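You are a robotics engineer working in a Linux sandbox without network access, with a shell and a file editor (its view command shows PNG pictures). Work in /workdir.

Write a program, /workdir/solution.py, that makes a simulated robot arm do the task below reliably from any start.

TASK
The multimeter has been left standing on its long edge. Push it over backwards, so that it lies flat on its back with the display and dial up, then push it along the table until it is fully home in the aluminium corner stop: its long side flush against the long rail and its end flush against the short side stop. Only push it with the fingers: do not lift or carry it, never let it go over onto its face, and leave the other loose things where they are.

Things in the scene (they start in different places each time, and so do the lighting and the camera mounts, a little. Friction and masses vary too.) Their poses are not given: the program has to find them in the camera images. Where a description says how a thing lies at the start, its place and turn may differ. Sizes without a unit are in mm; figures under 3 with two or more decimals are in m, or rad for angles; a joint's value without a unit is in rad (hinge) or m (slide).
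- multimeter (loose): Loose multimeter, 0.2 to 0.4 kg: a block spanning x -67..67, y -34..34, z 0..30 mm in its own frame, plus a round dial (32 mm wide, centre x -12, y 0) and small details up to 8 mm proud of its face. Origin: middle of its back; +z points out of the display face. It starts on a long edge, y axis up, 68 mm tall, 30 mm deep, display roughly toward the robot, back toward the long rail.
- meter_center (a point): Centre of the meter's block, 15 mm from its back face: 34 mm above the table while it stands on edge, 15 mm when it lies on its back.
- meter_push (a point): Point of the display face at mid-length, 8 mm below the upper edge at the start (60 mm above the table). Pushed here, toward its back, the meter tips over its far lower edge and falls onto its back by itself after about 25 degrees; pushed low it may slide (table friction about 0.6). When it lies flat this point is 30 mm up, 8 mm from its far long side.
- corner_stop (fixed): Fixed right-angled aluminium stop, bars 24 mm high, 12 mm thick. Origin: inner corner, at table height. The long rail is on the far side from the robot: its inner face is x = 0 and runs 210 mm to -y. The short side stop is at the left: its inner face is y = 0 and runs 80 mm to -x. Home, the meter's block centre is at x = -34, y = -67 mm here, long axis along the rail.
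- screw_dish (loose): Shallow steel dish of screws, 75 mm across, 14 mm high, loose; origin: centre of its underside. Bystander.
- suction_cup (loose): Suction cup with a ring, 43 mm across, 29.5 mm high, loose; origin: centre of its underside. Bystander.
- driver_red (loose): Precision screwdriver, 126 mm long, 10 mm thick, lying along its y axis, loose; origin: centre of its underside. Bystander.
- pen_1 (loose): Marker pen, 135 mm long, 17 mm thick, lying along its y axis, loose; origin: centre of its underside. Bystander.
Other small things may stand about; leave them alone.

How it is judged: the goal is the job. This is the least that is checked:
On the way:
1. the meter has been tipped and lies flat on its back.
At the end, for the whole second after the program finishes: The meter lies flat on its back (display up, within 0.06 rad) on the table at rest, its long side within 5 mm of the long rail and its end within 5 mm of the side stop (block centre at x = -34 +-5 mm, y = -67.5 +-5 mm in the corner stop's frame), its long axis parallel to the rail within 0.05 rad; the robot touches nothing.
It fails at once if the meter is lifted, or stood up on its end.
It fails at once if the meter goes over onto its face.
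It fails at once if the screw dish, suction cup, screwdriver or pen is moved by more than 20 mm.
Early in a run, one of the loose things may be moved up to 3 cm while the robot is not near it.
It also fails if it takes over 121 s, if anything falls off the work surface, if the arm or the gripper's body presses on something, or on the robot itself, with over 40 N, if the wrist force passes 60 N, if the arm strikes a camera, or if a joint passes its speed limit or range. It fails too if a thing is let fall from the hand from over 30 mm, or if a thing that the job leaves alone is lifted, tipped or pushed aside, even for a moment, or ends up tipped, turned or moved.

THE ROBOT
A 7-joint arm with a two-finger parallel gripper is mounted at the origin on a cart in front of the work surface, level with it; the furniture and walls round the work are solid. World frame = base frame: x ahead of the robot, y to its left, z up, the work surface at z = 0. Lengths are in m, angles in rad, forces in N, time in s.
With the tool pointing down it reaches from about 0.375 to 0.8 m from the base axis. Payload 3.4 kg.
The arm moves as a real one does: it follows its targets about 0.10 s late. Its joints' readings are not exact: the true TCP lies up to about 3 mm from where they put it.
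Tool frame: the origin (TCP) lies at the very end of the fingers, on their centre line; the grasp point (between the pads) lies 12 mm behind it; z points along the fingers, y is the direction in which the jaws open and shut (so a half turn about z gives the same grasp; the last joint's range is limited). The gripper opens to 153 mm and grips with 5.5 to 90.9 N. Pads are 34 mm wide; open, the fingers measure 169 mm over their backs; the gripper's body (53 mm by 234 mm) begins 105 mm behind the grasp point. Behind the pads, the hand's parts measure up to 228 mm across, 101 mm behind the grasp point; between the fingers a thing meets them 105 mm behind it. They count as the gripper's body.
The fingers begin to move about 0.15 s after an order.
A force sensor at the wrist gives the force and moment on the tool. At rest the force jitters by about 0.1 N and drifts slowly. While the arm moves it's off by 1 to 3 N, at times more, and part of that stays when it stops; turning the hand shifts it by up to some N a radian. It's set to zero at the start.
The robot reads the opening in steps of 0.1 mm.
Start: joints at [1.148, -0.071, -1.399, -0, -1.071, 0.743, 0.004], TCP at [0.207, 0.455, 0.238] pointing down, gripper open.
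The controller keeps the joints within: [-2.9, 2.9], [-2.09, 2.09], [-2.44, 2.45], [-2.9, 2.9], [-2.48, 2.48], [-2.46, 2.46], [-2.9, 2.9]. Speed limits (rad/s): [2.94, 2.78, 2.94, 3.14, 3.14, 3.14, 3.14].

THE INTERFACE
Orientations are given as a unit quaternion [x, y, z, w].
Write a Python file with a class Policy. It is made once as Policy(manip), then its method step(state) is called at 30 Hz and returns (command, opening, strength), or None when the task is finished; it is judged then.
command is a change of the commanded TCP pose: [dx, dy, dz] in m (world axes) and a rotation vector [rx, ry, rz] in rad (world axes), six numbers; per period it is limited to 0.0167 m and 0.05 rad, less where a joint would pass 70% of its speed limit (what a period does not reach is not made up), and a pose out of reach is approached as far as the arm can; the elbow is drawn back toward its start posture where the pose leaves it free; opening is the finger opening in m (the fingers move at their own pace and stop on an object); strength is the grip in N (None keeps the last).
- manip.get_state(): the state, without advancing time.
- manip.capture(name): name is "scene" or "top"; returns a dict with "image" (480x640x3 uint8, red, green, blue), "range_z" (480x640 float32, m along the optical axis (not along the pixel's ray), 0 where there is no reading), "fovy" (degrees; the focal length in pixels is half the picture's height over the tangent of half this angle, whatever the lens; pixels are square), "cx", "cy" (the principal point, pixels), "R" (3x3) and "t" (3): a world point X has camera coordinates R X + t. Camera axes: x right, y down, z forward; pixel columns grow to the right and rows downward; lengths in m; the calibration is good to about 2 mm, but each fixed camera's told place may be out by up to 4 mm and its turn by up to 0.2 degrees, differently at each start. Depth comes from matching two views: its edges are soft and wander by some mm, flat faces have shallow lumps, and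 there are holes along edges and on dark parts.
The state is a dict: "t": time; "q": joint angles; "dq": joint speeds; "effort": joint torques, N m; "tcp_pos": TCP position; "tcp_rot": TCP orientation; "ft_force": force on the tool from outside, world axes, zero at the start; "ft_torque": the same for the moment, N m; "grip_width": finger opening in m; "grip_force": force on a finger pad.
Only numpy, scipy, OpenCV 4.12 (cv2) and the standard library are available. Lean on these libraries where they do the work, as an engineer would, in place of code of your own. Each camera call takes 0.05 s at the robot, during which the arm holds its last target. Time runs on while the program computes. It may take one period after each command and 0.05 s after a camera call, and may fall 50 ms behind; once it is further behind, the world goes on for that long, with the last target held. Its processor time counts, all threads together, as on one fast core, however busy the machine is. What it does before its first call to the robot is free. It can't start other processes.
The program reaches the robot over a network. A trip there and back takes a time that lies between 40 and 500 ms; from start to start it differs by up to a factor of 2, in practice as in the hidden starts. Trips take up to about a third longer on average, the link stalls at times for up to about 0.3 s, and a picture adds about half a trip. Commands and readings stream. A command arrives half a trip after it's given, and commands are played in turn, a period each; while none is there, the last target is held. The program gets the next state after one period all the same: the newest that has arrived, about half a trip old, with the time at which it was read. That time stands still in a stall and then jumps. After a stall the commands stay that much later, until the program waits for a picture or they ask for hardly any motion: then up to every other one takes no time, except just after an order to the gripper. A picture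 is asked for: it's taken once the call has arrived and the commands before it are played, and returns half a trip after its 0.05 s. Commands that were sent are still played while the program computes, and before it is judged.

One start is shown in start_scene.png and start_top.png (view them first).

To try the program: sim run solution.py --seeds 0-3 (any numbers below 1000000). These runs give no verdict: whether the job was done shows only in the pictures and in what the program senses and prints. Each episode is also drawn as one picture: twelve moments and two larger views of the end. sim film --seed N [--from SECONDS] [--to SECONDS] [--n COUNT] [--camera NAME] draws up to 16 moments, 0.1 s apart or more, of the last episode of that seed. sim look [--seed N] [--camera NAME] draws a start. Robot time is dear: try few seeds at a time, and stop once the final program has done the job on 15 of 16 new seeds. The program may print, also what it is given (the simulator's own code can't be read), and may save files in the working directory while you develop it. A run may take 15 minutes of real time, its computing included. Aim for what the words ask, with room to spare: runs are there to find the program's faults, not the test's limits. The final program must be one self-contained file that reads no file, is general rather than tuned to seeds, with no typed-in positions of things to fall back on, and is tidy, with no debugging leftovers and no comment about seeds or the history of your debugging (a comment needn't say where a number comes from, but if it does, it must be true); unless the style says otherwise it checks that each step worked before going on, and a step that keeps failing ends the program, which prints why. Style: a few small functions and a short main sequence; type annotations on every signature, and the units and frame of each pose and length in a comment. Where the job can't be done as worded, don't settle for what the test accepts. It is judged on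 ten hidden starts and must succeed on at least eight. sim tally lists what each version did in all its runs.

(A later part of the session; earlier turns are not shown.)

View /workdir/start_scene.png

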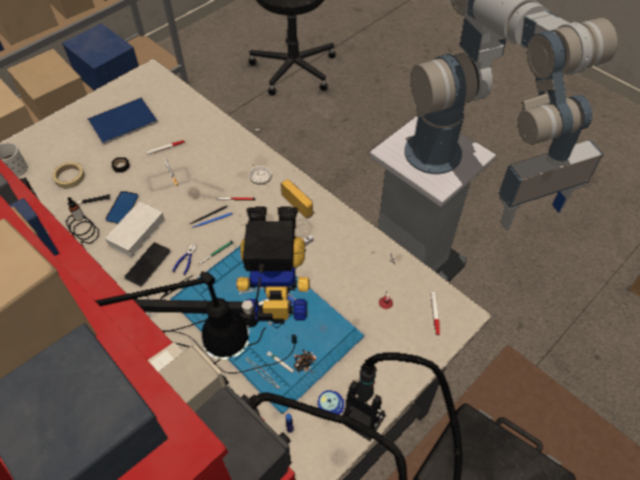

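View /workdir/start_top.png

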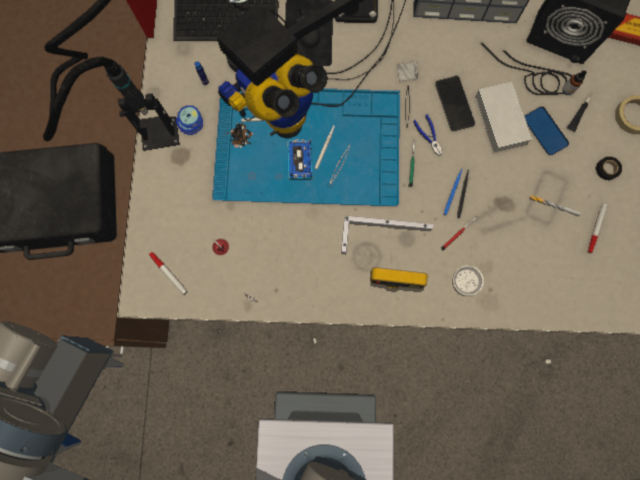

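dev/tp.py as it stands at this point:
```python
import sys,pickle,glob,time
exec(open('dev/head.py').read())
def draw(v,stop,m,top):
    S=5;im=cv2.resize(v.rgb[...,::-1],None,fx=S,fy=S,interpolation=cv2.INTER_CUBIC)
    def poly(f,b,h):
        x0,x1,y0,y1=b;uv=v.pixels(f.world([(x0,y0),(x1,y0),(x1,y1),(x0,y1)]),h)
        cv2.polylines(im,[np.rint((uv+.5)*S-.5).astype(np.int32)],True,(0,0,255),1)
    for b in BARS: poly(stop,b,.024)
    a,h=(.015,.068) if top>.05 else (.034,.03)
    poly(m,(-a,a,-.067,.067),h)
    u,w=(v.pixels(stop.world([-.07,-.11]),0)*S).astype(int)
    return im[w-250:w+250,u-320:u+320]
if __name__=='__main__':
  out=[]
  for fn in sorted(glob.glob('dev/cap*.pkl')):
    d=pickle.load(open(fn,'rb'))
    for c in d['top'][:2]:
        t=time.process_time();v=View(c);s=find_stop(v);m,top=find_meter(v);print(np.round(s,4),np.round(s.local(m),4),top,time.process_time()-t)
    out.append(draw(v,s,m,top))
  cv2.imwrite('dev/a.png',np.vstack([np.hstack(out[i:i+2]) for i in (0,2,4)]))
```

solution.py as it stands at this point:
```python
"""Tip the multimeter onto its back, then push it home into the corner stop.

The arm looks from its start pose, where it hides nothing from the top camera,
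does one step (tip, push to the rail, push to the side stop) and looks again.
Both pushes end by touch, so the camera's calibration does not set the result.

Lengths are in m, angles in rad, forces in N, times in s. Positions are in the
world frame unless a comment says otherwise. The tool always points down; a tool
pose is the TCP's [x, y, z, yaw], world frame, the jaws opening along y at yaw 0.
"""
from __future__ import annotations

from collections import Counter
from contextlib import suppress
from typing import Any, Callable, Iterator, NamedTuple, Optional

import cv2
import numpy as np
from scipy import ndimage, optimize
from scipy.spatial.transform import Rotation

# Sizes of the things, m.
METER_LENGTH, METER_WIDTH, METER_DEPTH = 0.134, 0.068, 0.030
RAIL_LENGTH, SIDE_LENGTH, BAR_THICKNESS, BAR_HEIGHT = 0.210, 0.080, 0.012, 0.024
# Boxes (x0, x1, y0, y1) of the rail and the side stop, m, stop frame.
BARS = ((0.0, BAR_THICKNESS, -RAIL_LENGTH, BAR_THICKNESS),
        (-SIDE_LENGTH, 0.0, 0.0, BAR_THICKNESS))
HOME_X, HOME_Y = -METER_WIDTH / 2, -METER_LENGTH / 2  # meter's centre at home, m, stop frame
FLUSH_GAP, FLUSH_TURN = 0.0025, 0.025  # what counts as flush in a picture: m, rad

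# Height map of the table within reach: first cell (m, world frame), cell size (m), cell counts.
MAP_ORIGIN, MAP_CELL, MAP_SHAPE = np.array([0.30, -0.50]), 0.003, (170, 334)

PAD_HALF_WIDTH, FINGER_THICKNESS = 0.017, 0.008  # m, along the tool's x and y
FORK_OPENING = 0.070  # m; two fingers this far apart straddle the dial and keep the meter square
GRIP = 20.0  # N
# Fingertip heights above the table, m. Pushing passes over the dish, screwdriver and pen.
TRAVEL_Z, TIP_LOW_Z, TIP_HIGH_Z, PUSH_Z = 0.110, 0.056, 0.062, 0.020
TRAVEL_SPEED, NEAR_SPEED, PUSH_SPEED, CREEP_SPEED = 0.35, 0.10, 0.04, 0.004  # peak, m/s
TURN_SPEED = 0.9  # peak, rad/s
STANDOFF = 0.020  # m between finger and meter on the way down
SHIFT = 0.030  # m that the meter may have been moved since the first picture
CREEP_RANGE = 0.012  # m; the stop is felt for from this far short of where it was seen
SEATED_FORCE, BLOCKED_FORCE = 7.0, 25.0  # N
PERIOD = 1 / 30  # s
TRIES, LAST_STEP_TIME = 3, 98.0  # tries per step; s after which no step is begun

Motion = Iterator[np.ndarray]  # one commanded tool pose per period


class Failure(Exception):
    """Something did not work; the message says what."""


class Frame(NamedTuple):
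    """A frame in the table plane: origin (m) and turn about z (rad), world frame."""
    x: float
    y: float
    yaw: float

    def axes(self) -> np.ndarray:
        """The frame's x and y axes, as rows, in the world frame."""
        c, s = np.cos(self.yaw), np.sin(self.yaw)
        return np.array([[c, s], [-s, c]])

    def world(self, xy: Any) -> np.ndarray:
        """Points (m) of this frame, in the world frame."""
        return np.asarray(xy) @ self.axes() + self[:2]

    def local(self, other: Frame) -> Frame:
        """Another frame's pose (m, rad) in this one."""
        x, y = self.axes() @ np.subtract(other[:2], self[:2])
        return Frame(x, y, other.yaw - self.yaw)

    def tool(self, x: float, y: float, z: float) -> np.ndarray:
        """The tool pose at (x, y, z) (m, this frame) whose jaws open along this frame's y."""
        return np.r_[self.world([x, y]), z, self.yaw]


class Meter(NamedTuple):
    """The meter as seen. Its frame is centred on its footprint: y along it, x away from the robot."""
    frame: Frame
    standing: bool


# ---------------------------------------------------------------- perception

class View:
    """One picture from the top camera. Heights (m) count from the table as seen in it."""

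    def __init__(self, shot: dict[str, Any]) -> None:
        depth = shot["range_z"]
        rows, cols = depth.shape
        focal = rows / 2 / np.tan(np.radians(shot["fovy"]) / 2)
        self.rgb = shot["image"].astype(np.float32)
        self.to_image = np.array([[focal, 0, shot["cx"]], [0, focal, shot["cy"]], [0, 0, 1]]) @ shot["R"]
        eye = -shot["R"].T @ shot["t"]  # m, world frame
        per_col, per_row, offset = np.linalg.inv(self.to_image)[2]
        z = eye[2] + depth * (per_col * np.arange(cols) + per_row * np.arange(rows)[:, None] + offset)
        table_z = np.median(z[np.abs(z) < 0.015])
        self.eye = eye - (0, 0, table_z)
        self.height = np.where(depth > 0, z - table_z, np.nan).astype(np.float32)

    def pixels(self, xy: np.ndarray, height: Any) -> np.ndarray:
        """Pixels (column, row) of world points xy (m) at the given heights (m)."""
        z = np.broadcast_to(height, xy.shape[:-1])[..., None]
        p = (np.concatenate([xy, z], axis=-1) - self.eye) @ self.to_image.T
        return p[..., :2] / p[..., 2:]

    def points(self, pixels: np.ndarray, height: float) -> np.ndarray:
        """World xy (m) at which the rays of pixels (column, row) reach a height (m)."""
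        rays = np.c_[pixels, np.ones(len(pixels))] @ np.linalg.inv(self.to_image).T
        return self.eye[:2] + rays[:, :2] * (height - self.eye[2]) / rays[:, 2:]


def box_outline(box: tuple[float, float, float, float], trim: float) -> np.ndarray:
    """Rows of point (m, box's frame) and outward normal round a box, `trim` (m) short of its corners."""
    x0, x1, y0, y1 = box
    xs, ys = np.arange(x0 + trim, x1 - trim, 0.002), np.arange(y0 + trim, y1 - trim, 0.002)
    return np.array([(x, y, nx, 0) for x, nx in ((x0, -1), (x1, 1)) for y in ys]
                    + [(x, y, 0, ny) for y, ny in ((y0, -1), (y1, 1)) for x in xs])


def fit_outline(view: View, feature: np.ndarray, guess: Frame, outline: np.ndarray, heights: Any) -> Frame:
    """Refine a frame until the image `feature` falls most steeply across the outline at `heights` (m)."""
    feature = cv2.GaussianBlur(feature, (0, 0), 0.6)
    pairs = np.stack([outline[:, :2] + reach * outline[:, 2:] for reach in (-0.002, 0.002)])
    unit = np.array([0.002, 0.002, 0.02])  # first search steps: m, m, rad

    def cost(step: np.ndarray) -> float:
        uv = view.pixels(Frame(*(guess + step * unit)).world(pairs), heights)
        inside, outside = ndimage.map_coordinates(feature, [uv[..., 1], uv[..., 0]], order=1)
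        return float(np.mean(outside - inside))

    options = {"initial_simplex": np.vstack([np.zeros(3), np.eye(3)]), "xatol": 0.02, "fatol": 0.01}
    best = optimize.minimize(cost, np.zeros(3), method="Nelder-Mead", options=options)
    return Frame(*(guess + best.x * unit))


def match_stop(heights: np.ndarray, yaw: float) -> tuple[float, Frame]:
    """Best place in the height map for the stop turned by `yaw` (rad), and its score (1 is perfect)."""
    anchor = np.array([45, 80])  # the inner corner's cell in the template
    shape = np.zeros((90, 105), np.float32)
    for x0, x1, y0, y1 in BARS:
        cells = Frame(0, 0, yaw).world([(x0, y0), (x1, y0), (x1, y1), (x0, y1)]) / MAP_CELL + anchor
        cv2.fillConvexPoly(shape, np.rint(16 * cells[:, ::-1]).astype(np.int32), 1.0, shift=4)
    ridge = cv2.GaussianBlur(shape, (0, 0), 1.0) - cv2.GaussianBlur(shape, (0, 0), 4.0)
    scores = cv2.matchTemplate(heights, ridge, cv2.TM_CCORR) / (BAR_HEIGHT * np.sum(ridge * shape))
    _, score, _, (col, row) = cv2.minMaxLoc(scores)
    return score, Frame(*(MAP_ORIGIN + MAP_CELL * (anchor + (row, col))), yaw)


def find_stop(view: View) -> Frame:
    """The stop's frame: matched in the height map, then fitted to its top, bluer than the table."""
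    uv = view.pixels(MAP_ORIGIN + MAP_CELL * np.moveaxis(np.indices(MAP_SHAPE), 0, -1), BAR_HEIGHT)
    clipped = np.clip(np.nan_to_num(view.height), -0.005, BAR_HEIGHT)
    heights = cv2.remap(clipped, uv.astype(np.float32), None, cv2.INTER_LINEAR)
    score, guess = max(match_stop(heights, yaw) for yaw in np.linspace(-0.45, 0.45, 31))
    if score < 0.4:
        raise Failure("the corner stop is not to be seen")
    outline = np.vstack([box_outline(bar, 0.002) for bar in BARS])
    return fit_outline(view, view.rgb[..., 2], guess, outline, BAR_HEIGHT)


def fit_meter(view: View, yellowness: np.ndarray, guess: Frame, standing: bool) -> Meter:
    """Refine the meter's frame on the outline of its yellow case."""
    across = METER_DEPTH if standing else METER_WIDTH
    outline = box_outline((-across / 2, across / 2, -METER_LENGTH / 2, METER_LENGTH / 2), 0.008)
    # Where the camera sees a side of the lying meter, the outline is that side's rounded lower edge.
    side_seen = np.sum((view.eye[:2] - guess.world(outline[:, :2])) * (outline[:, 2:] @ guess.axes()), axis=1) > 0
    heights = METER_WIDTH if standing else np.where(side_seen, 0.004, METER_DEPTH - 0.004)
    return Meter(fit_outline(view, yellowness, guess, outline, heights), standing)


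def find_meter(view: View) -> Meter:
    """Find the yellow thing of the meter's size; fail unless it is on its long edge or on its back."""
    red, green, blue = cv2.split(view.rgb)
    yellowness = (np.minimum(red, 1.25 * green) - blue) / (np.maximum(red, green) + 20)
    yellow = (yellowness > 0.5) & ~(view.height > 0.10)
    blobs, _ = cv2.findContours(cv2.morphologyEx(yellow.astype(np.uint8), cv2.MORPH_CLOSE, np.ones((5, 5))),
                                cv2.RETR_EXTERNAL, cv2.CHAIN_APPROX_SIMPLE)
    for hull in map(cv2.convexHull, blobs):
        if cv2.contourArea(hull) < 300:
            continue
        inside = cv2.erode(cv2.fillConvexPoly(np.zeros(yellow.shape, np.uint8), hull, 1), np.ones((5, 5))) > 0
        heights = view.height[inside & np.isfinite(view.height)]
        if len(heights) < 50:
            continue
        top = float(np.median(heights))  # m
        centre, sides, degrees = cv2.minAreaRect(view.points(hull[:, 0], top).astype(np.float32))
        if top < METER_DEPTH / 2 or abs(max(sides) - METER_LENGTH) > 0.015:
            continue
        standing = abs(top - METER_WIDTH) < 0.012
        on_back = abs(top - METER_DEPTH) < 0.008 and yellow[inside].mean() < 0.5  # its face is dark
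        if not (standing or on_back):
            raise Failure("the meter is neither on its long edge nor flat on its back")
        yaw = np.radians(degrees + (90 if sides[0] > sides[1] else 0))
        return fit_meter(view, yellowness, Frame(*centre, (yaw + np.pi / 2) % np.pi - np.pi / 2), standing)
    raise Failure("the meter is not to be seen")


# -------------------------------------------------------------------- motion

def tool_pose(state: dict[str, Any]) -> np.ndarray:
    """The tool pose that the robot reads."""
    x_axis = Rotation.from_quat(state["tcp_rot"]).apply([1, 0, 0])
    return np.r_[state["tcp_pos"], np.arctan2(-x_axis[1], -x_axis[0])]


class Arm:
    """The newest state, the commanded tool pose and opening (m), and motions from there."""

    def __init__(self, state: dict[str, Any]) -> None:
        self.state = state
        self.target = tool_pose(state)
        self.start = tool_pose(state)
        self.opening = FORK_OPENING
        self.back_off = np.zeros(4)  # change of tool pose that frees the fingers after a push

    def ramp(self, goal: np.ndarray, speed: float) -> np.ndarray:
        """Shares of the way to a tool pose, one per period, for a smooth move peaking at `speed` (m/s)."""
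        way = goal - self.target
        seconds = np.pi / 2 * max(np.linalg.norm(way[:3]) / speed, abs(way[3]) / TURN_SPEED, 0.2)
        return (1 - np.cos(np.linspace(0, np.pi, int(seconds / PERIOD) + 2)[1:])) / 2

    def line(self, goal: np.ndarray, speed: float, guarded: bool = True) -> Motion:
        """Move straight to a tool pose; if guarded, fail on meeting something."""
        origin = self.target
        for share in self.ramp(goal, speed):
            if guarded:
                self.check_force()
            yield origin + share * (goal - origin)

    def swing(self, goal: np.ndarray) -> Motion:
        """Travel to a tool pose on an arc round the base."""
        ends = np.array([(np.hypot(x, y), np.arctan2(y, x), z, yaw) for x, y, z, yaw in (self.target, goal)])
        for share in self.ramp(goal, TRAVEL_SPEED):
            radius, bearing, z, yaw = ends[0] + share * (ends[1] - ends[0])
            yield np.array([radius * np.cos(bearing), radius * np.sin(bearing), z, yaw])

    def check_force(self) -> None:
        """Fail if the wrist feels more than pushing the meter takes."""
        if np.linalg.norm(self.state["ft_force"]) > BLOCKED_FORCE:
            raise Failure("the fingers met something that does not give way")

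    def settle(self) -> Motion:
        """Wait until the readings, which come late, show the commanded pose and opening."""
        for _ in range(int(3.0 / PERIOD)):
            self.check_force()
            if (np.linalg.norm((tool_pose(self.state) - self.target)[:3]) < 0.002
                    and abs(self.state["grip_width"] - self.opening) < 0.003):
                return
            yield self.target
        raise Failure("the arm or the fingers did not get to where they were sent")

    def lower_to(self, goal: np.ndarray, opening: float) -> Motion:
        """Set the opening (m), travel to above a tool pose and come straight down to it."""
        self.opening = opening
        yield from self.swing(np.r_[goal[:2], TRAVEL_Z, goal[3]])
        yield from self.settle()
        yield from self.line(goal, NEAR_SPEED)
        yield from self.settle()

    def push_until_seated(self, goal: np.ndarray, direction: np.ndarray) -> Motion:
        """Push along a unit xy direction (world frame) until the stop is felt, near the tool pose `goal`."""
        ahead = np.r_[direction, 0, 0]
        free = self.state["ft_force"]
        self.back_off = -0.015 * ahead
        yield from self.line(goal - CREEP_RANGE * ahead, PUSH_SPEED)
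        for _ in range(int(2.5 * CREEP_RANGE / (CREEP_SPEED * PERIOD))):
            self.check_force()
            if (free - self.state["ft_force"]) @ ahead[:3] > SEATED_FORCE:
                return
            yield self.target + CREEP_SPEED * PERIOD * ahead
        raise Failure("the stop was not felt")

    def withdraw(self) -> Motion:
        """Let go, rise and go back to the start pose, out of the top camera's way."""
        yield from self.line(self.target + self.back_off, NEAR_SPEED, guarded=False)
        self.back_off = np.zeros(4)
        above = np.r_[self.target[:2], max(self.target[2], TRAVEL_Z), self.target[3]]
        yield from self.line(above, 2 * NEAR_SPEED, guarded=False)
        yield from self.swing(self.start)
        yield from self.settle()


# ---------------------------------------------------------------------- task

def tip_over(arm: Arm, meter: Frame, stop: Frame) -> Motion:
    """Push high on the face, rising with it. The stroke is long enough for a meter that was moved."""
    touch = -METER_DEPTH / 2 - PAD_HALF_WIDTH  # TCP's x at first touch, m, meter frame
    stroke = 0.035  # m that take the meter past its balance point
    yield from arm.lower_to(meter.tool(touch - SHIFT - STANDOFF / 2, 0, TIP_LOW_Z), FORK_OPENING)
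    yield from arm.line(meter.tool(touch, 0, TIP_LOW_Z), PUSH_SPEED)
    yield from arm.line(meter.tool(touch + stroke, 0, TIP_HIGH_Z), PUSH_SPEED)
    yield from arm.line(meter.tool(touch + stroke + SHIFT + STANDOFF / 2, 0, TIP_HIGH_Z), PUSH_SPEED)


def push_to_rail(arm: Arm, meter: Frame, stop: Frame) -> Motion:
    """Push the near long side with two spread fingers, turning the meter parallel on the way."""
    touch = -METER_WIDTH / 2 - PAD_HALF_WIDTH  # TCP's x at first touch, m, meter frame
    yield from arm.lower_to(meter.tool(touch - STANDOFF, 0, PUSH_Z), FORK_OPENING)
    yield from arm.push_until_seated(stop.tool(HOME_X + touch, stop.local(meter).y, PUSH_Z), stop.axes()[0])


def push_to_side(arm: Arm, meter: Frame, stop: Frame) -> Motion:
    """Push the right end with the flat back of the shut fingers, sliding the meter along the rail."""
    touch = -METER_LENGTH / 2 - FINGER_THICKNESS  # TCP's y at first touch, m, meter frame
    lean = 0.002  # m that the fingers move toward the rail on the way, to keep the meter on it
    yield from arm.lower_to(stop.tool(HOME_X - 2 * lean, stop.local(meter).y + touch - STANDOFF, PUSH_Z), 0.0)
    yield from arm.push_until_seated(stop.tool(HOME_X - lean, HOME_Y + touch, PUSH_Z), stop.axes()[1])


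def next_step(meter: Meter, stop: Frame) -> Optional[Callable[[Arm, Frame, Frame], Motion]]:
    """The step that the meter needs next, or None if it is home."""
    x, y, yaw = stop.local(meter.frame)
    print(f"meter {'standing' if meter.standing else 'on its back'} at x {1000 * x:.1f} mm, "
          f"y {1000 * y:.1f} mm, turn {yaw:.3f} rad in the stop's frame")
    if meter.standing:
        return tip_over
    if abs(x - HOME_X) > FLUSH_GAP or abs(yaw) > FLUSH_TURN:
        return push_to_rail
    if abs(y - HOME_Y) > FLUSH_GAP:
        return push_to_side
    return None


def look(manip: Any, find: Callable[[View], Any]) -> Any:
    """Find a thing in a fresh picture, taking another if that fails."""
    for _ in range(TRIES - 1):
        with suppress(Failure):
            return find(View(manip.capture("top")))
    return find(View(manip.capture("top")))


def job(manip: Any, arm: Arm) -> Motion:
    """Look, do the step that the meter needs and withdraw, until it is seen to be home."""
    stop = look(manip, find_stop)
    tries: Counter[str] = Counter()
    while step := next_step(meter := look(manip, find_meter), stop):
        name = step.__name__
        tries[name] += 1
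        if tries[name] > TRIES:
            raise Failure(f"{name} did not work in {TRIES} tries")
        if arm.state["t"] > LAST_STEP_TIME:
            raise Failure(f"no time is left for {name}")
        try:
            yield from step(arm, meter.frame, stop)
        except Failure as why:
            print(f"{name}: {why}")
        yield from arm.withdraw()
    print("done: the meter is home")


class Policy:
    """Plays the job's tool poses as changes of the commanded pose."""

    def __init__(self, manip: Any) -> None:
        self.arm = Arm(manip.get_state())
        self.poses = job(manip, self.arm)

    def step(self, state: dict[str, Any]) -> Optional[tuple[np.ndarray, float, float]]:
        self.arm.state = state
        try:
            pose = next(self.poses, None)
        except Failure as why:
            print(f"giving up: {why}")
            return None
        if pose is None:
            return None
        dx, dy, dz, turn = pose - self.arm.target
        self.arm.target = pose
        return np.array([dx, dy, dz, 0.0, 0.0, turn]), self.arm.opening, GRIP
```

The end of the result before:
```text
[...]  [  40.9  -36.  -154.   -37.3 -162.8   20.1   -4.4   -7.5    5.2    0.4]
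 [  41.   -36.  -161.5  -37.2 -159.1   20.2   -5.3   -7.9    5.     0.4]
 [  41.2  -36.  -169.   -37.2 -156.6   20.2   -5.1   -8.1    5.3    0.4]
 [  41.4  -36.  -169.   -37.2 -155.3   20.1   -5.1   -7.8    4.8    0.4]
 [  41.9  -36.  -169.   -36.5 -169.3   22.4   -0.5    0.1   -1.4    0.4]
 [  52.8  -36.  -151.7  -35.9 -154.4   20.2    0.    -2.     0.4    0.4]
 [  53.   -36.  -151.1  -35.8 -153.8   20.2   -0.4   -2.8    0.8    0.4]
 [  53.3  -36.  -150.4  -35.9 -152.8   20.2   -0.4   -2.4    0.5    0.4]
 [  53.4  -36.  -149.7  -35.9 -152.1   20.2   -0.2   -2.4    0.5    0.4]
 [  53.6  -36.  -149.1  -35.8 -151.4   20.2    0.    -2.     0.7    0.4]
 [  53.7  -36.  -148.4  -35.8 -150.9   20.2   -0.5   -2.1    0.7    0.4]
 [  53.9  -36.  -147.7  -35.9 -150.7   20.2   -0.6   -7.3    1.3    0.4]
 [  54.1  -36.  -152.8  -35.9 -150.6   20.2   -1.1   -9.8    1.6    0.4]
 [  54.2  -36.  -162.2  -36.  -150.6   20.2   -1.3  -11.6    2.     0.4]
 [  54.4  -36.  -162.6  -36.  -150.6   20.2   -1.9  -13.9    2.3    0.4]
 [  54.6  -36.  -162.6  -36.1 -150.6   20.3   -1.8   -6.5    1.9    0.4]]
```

```bash
cd /workdir; python3 - <<'E'
s=open('solution.py').read()
a=s.index("        ahead = np.r_[direction, 0, 0]"); b=s.index("    def withdraw")
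s=s[:a]+'''        ahead = np.r_[direction, 0, 0]
        self.back_off = -0.015 * ahead
        free_force = self.state["ft_force"]
        yield from self.line(goal - CREEP_RANGE * ahead, PUSH_SPEED)
        times, advances = [], []  # s; m along the push
        for _ in range(int(2.2 * CREEP_RANGE / (CREEP_SPEED * PERIOD))):
            self.check_force()
            times.append(self.state["t"])
            advances.append(self.state["tcp_pos"] @ ahead[:3])
            earlier = np.interp(times[-1] - STALL_TIME, times, advances, left=-np.inf)
            stalled = advances[-1] - earlier < CREEP_SPEED * STALL_TIME / 3
            if stalled and (free_force - self.state["ft_force"]) @ ahead[:3] > SEATED_FORCE:
                return
            yield self.target + CREEP_SPEED * PERIOD * ahead
        raise Failure("the stop was not felt")

'''+s[b:]
a=s.index("    lean = 0.002"); b=s.index("def next_step")
s=s[:a]+'''    yield from arm.lower_to(stop.tool(HOME_X, stop.local(meter).y + touch - STANDOFF, PUSH_Z), 0.0)
    yield from arm.push_until_seated(stop.tool(HOME_X, HOME_Y + touch, PUSH_Z), stop.axes()[1])


'''+s[b:]
s=s.replace("CREEP_RANGE = 0.012","CREEP_RANGE = 0.015")
s=s.replace("SEATED_FORCE, BLOCKED_FORCE = 7.0, 25.0  # N\n","SEATED_FORCE, BLOCKED_FORCE = 6.0, 25.0  # N\nSTALL_TIME = 0.3  # s for which the fingers must stand still; drag alone can reach SEATED_FORCE\n")
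open('solution.py','w').write(s)
E
cat > dev/an2.py <<'E'
import sys,pickle
exec(open('dev/tp.py').read().split("if __name__")[0].replace("dev/head.py","solution.py"))
np.set_printoptions(precision=1,suppress=True,linewidth=150,threshold=100000)
out=[]
for fn in sys.argv[1:]:
    log,shots=pickle.load(open(fn,'rb'));v0=View(shots[0]);s=find_stop(v0);A=s.axes()
    P=(log[:,5:7]-s[:2])@A.T*1e3;F=np.c_[log[:,9:11]@A.T,log[:,11]];low=log[:,7]<.0225
    r=low&(log[:,12]>.05);d=low&(log[:,12]<.05)
    print(fn,'rail x %.1f'%P[r,0].max(),F[r][F[r,0].argmin()],'side y %.1f'%P[d,1].max(),F[d][F[d,1].argmin()],'tipF %.1f'%np.linalg.norm(F[log[:,0]<13],axis=1).max(),'minFz %.1f'%F[:,2].min(),'q3 %.2f'%log[:,15].min())
    v=View(shots[-1]);m=find_meter(v)
    a=draw(v,s,m.frame,.03)[80:380,60:600]
    df=np.clip(np.abs(v.rgb-v0.rgb)*3,0,255)[150:350,110:570]
    out.append(np.hstack([a,cv2.resize(df,(690,300))]))
cv2.imwrite('dev/a.png',np.clip(np.vstack(out),0,255).astype(np.uint8))
E
mkdir -p dev/old; mv dev/log_* dev/old; cat solution.py dev/logtail.py > dev/logged.py; for s in 25 20 22 4 0; do sim run dev/logged.py --seeds $s & done; wait; python3 dev/an2.py dev/log_*; sim tally
```

View /workdir/dev/a.png

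```text
seed 25: ran (33.18 s)
  peaks (forces smoothed over 0.04 s; joint_speed as a share of its limit): {'wrist_N': 12.45, 'joint_speed': 0.27}
  printed:
    meter standing at x -145.8 mm, y -118.3 mm, turn 0.161 rad in the stop's frame
    meter on its back at x -97.6 mm, y -111.5 mm, turn 0.161 rad in the stop's frame
    giving up: the meter is not to be seen
    /workdir/dev/log_1466.pkl
seed 4: ran (45.67 s)
  peaks (forces smoothed over 0.04 s; joint_speed as a share of its limit): {'wrist_N': 15.65, 'joint_speed': 0.23}
  printed:
    meter standing at x -140.5 mm, y -124.4 mm, turn 0.045 rad in the stop's frame
    meter on its back at x -89.3 mm, y -119.0 mm, turn 0.048 rad in the stop's frame
    meter on its back at x -34.2 mm, y -119.5 mm, turn 0.012 rad in the stop's frame
    meter on its back at x -34.1 mm, y -67.3 mm, turn -0.001 rad in the stop's frame
    done: the meter is home
    /workdir/dev/log_1458.pkl
seed 20: ran (50.08 s)
  peaks (forces smoothed over 0.04 s; joint_speed as a share of its limit): {'wrist_N': 14.01, 'joint_speed': 0.27}
  printed:
    meter standing at x -141.3 mm, y -158.2 mm, turn 0.293 rad in the stop's frame
    meter on its back at x -93.4 mm, y -145.3 mm, turn 0.295 rad in the stop's frame
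    meter on its back at x -33.4 mm, y -144.3 mm, turn -0.003 rad in the stop's frame
    meter on its back at x -34.0 mm, y -67.5 mm, turn -0.006 rad in the stop's frame
    done: the meter is home
    /workdir/dev/log_1461.pkl
seed 0: ran (50.06 s)
  peaks (forces smoothed over 0.04 s; joint_speed as a share of its limit): {'wrist_N': 16.44, 'joint_speed': 0.28}
  printed:
    meter standing at x -137.0 mm, y -137.9 mm, turn 0.135 rad in the stop's frame
    meter on its back at x -86.4 mm, y -132.3 mm, turn 0.134 rad in the stop's frame
    meter on its back at x -33.5 mm, y -131.6 mm, turn -0.002 rad in the stop's frame
    meter on its back at x -33.9 mm, y -67.7 mm, turn 0.002 rad in the stop's frame
    done: the meter is home
    /workdir/dev/log_1468.pkl
seed 25 drawn, picture: /workdir/pics/film_13_25.png
1 run
seed 22: ran (53.05 s)
  peaks (forces smoothed over 0.04 s; joint_speed as a share of its limit): {'wrist_N': 15.9, 'joint_speed': 0.29}
  printed:
    meter standing at x -142.2 mm, y -100.8 mm, turn 0.204 rad in the stop's frame
    meter on its back at x -91.9 mm, y -94.7 mm, turn 0.203 rad in the stop's frame
    meter on its back at x -34.1 mm, y -93.8 mm, turn 0.005 rad in the stop's frame
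    meter on its back at x -34.2 mm, y -69.1 mm, turn 0.001 rad in the stop's frame
    done: the meter is home
    /workdir/dev/log_1452.pkl
seed 20 drawn, picture: /workdir/pics/film_12_20.png
1 run
seed 4 drawn, picture: /workdir/pics/film_11_4.png
1 run
seed 0 drawn, picture: /workdir/pics/film_14_0.png
1 run
seed 22 drawn, picture: /workdir/pics/film_10_22.png
1 run
dev/log_1452.pkl rail x -84.7 [-12.5  -2.7   9.4] side y -143.9 [ -2.9 -15.4  -1.4] tipF 3.7 minFz -2.7 q3 -1.95
dev/log_1458.pkl rail x -80.9 [-10.    2.5   6.9] side y -145.9 [  2.1 -15.    3.1] tipF 3.5 minFz -2.9 q3 -1.98
dev/log_1461.pkl rail x -82.9 [-10.2  -0.5   8.7] side y -140.5 [ -0.9 -12.3   0.8] tipF 4.8 minFz -2.5 q3 -1.92
version 1, dev/grab.py: 6 runs, on seeds 0-5; peak wrist force 0 N, highest fall 0 mm, largest shift of a thing to be left alone 0 mm
version 2, dev/exp.py: 1 runs, on seeds 11; peak wrist force 16 N, highest fall 8 mm, largest shift of a thing to be left alone 0 mm
version 3, dev/logged.py: 2 runs, on seeds 11,28; peak wrist force 17 N, highest fall 9 mm, largest shift of a thing to be left alone 0 mm
version 4, dev/logged.py: 5 runs, on seeds 0,4,20,22,25; peak wrist force 16 N, highest fall 9 mm, largest shift of a thing to be left alone 0 mm
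The program as it stands hasn't run.
Traceback (most recent call last):
  File "/workdir/dev/an2.py", line 9, in <module>
    print(fn,'rail x %.1f'%P[r,0].max(),F[r][F[r,0].argmin()],'side y %.1f'%P[d,1].max(),F[d][F[d,1].argmin()],'tipF %.1f'%np.linalg.norm(F[log[:,0]<13],axis=1).max(),'minFz %.1f'%F[:,2].min(),'q3 %.2f'%log[:,15].min())
                                                                            ~~~~~~~~~~^^
ValueError: zero-size array to reduction operation maximum which has no identity
```

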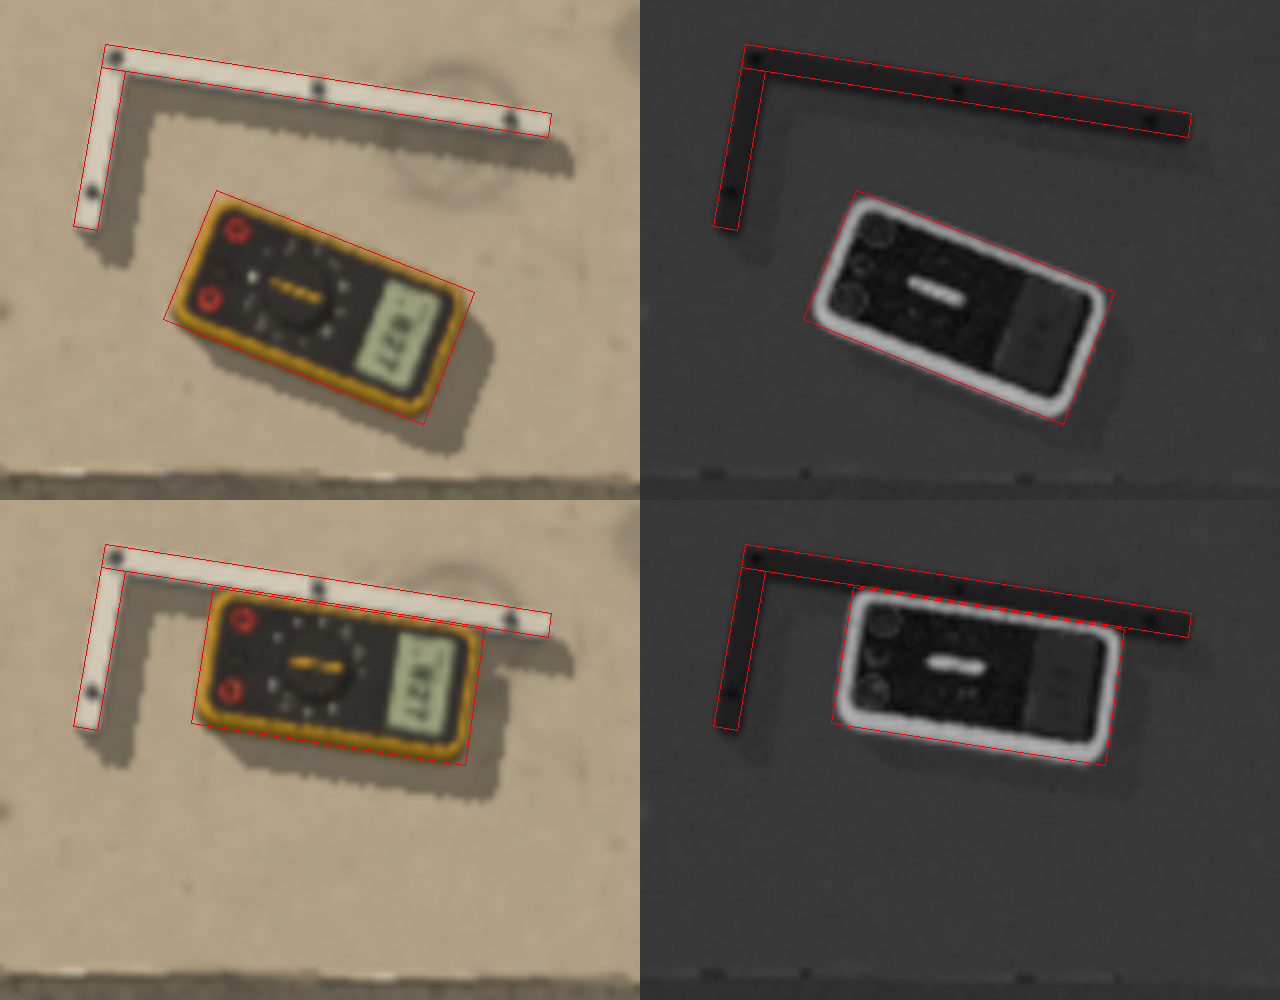

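```bash
cd /workdir; cat > dev/y.py <<'E'
import sys,pickle
exec(open('solution.py').read())
out=[]
for fn,i in (('1466',1),('1466',2),('1466',-1),('1452',-1)):
    log,shots=pickle.load(open('dev/log_%s.pkl'%fn,'rb'));s=find_stop(View(shots[0]));v=View(shots[i])
    red, green, blue = cv2.split(v.rgb)
    y = (np.minimum(red, 1.25 * green) - blue) / (np.maximum(red, green) + 20)
    u,w=v.pixels(s.world([-.07,-.11]),0).astype(int);sl=np.s_[w-45:w+40,u-60:u+60]
    out.append(cv2.resize(np.hstack([v.rgb[sl][...,::-1],np.dstack([y[sl]*255]*3),np.dstack([(y[sl]>.5)*255]*3)]),None,fx=4,fy=4,interpolation=cv2.INTER_NEAREST))
    print(np.percentile(y[sl],[5,50,80,90,95,99]))
cv2.imwrite('dev/a.png',np.clip(np.vstack(out),0,255).astype(np.uint8))
E
python3 dev/y.py
```

View /workdir/dev/a.png

```text
[0.12380952 0.22751322 0.23529412 0.24299066 0.60980166 0.68801653]
[0.12222222 0.22448979 0.23364486 0.23902439 0.30246353 0.51878663]
[0.1031746  0.22705314 0.23369566 0.23809524 0.27500001 0.50690112]
[0.03174244 0.25321889 0.25751072 0.26180258 0.29247666 0.67206442]
```

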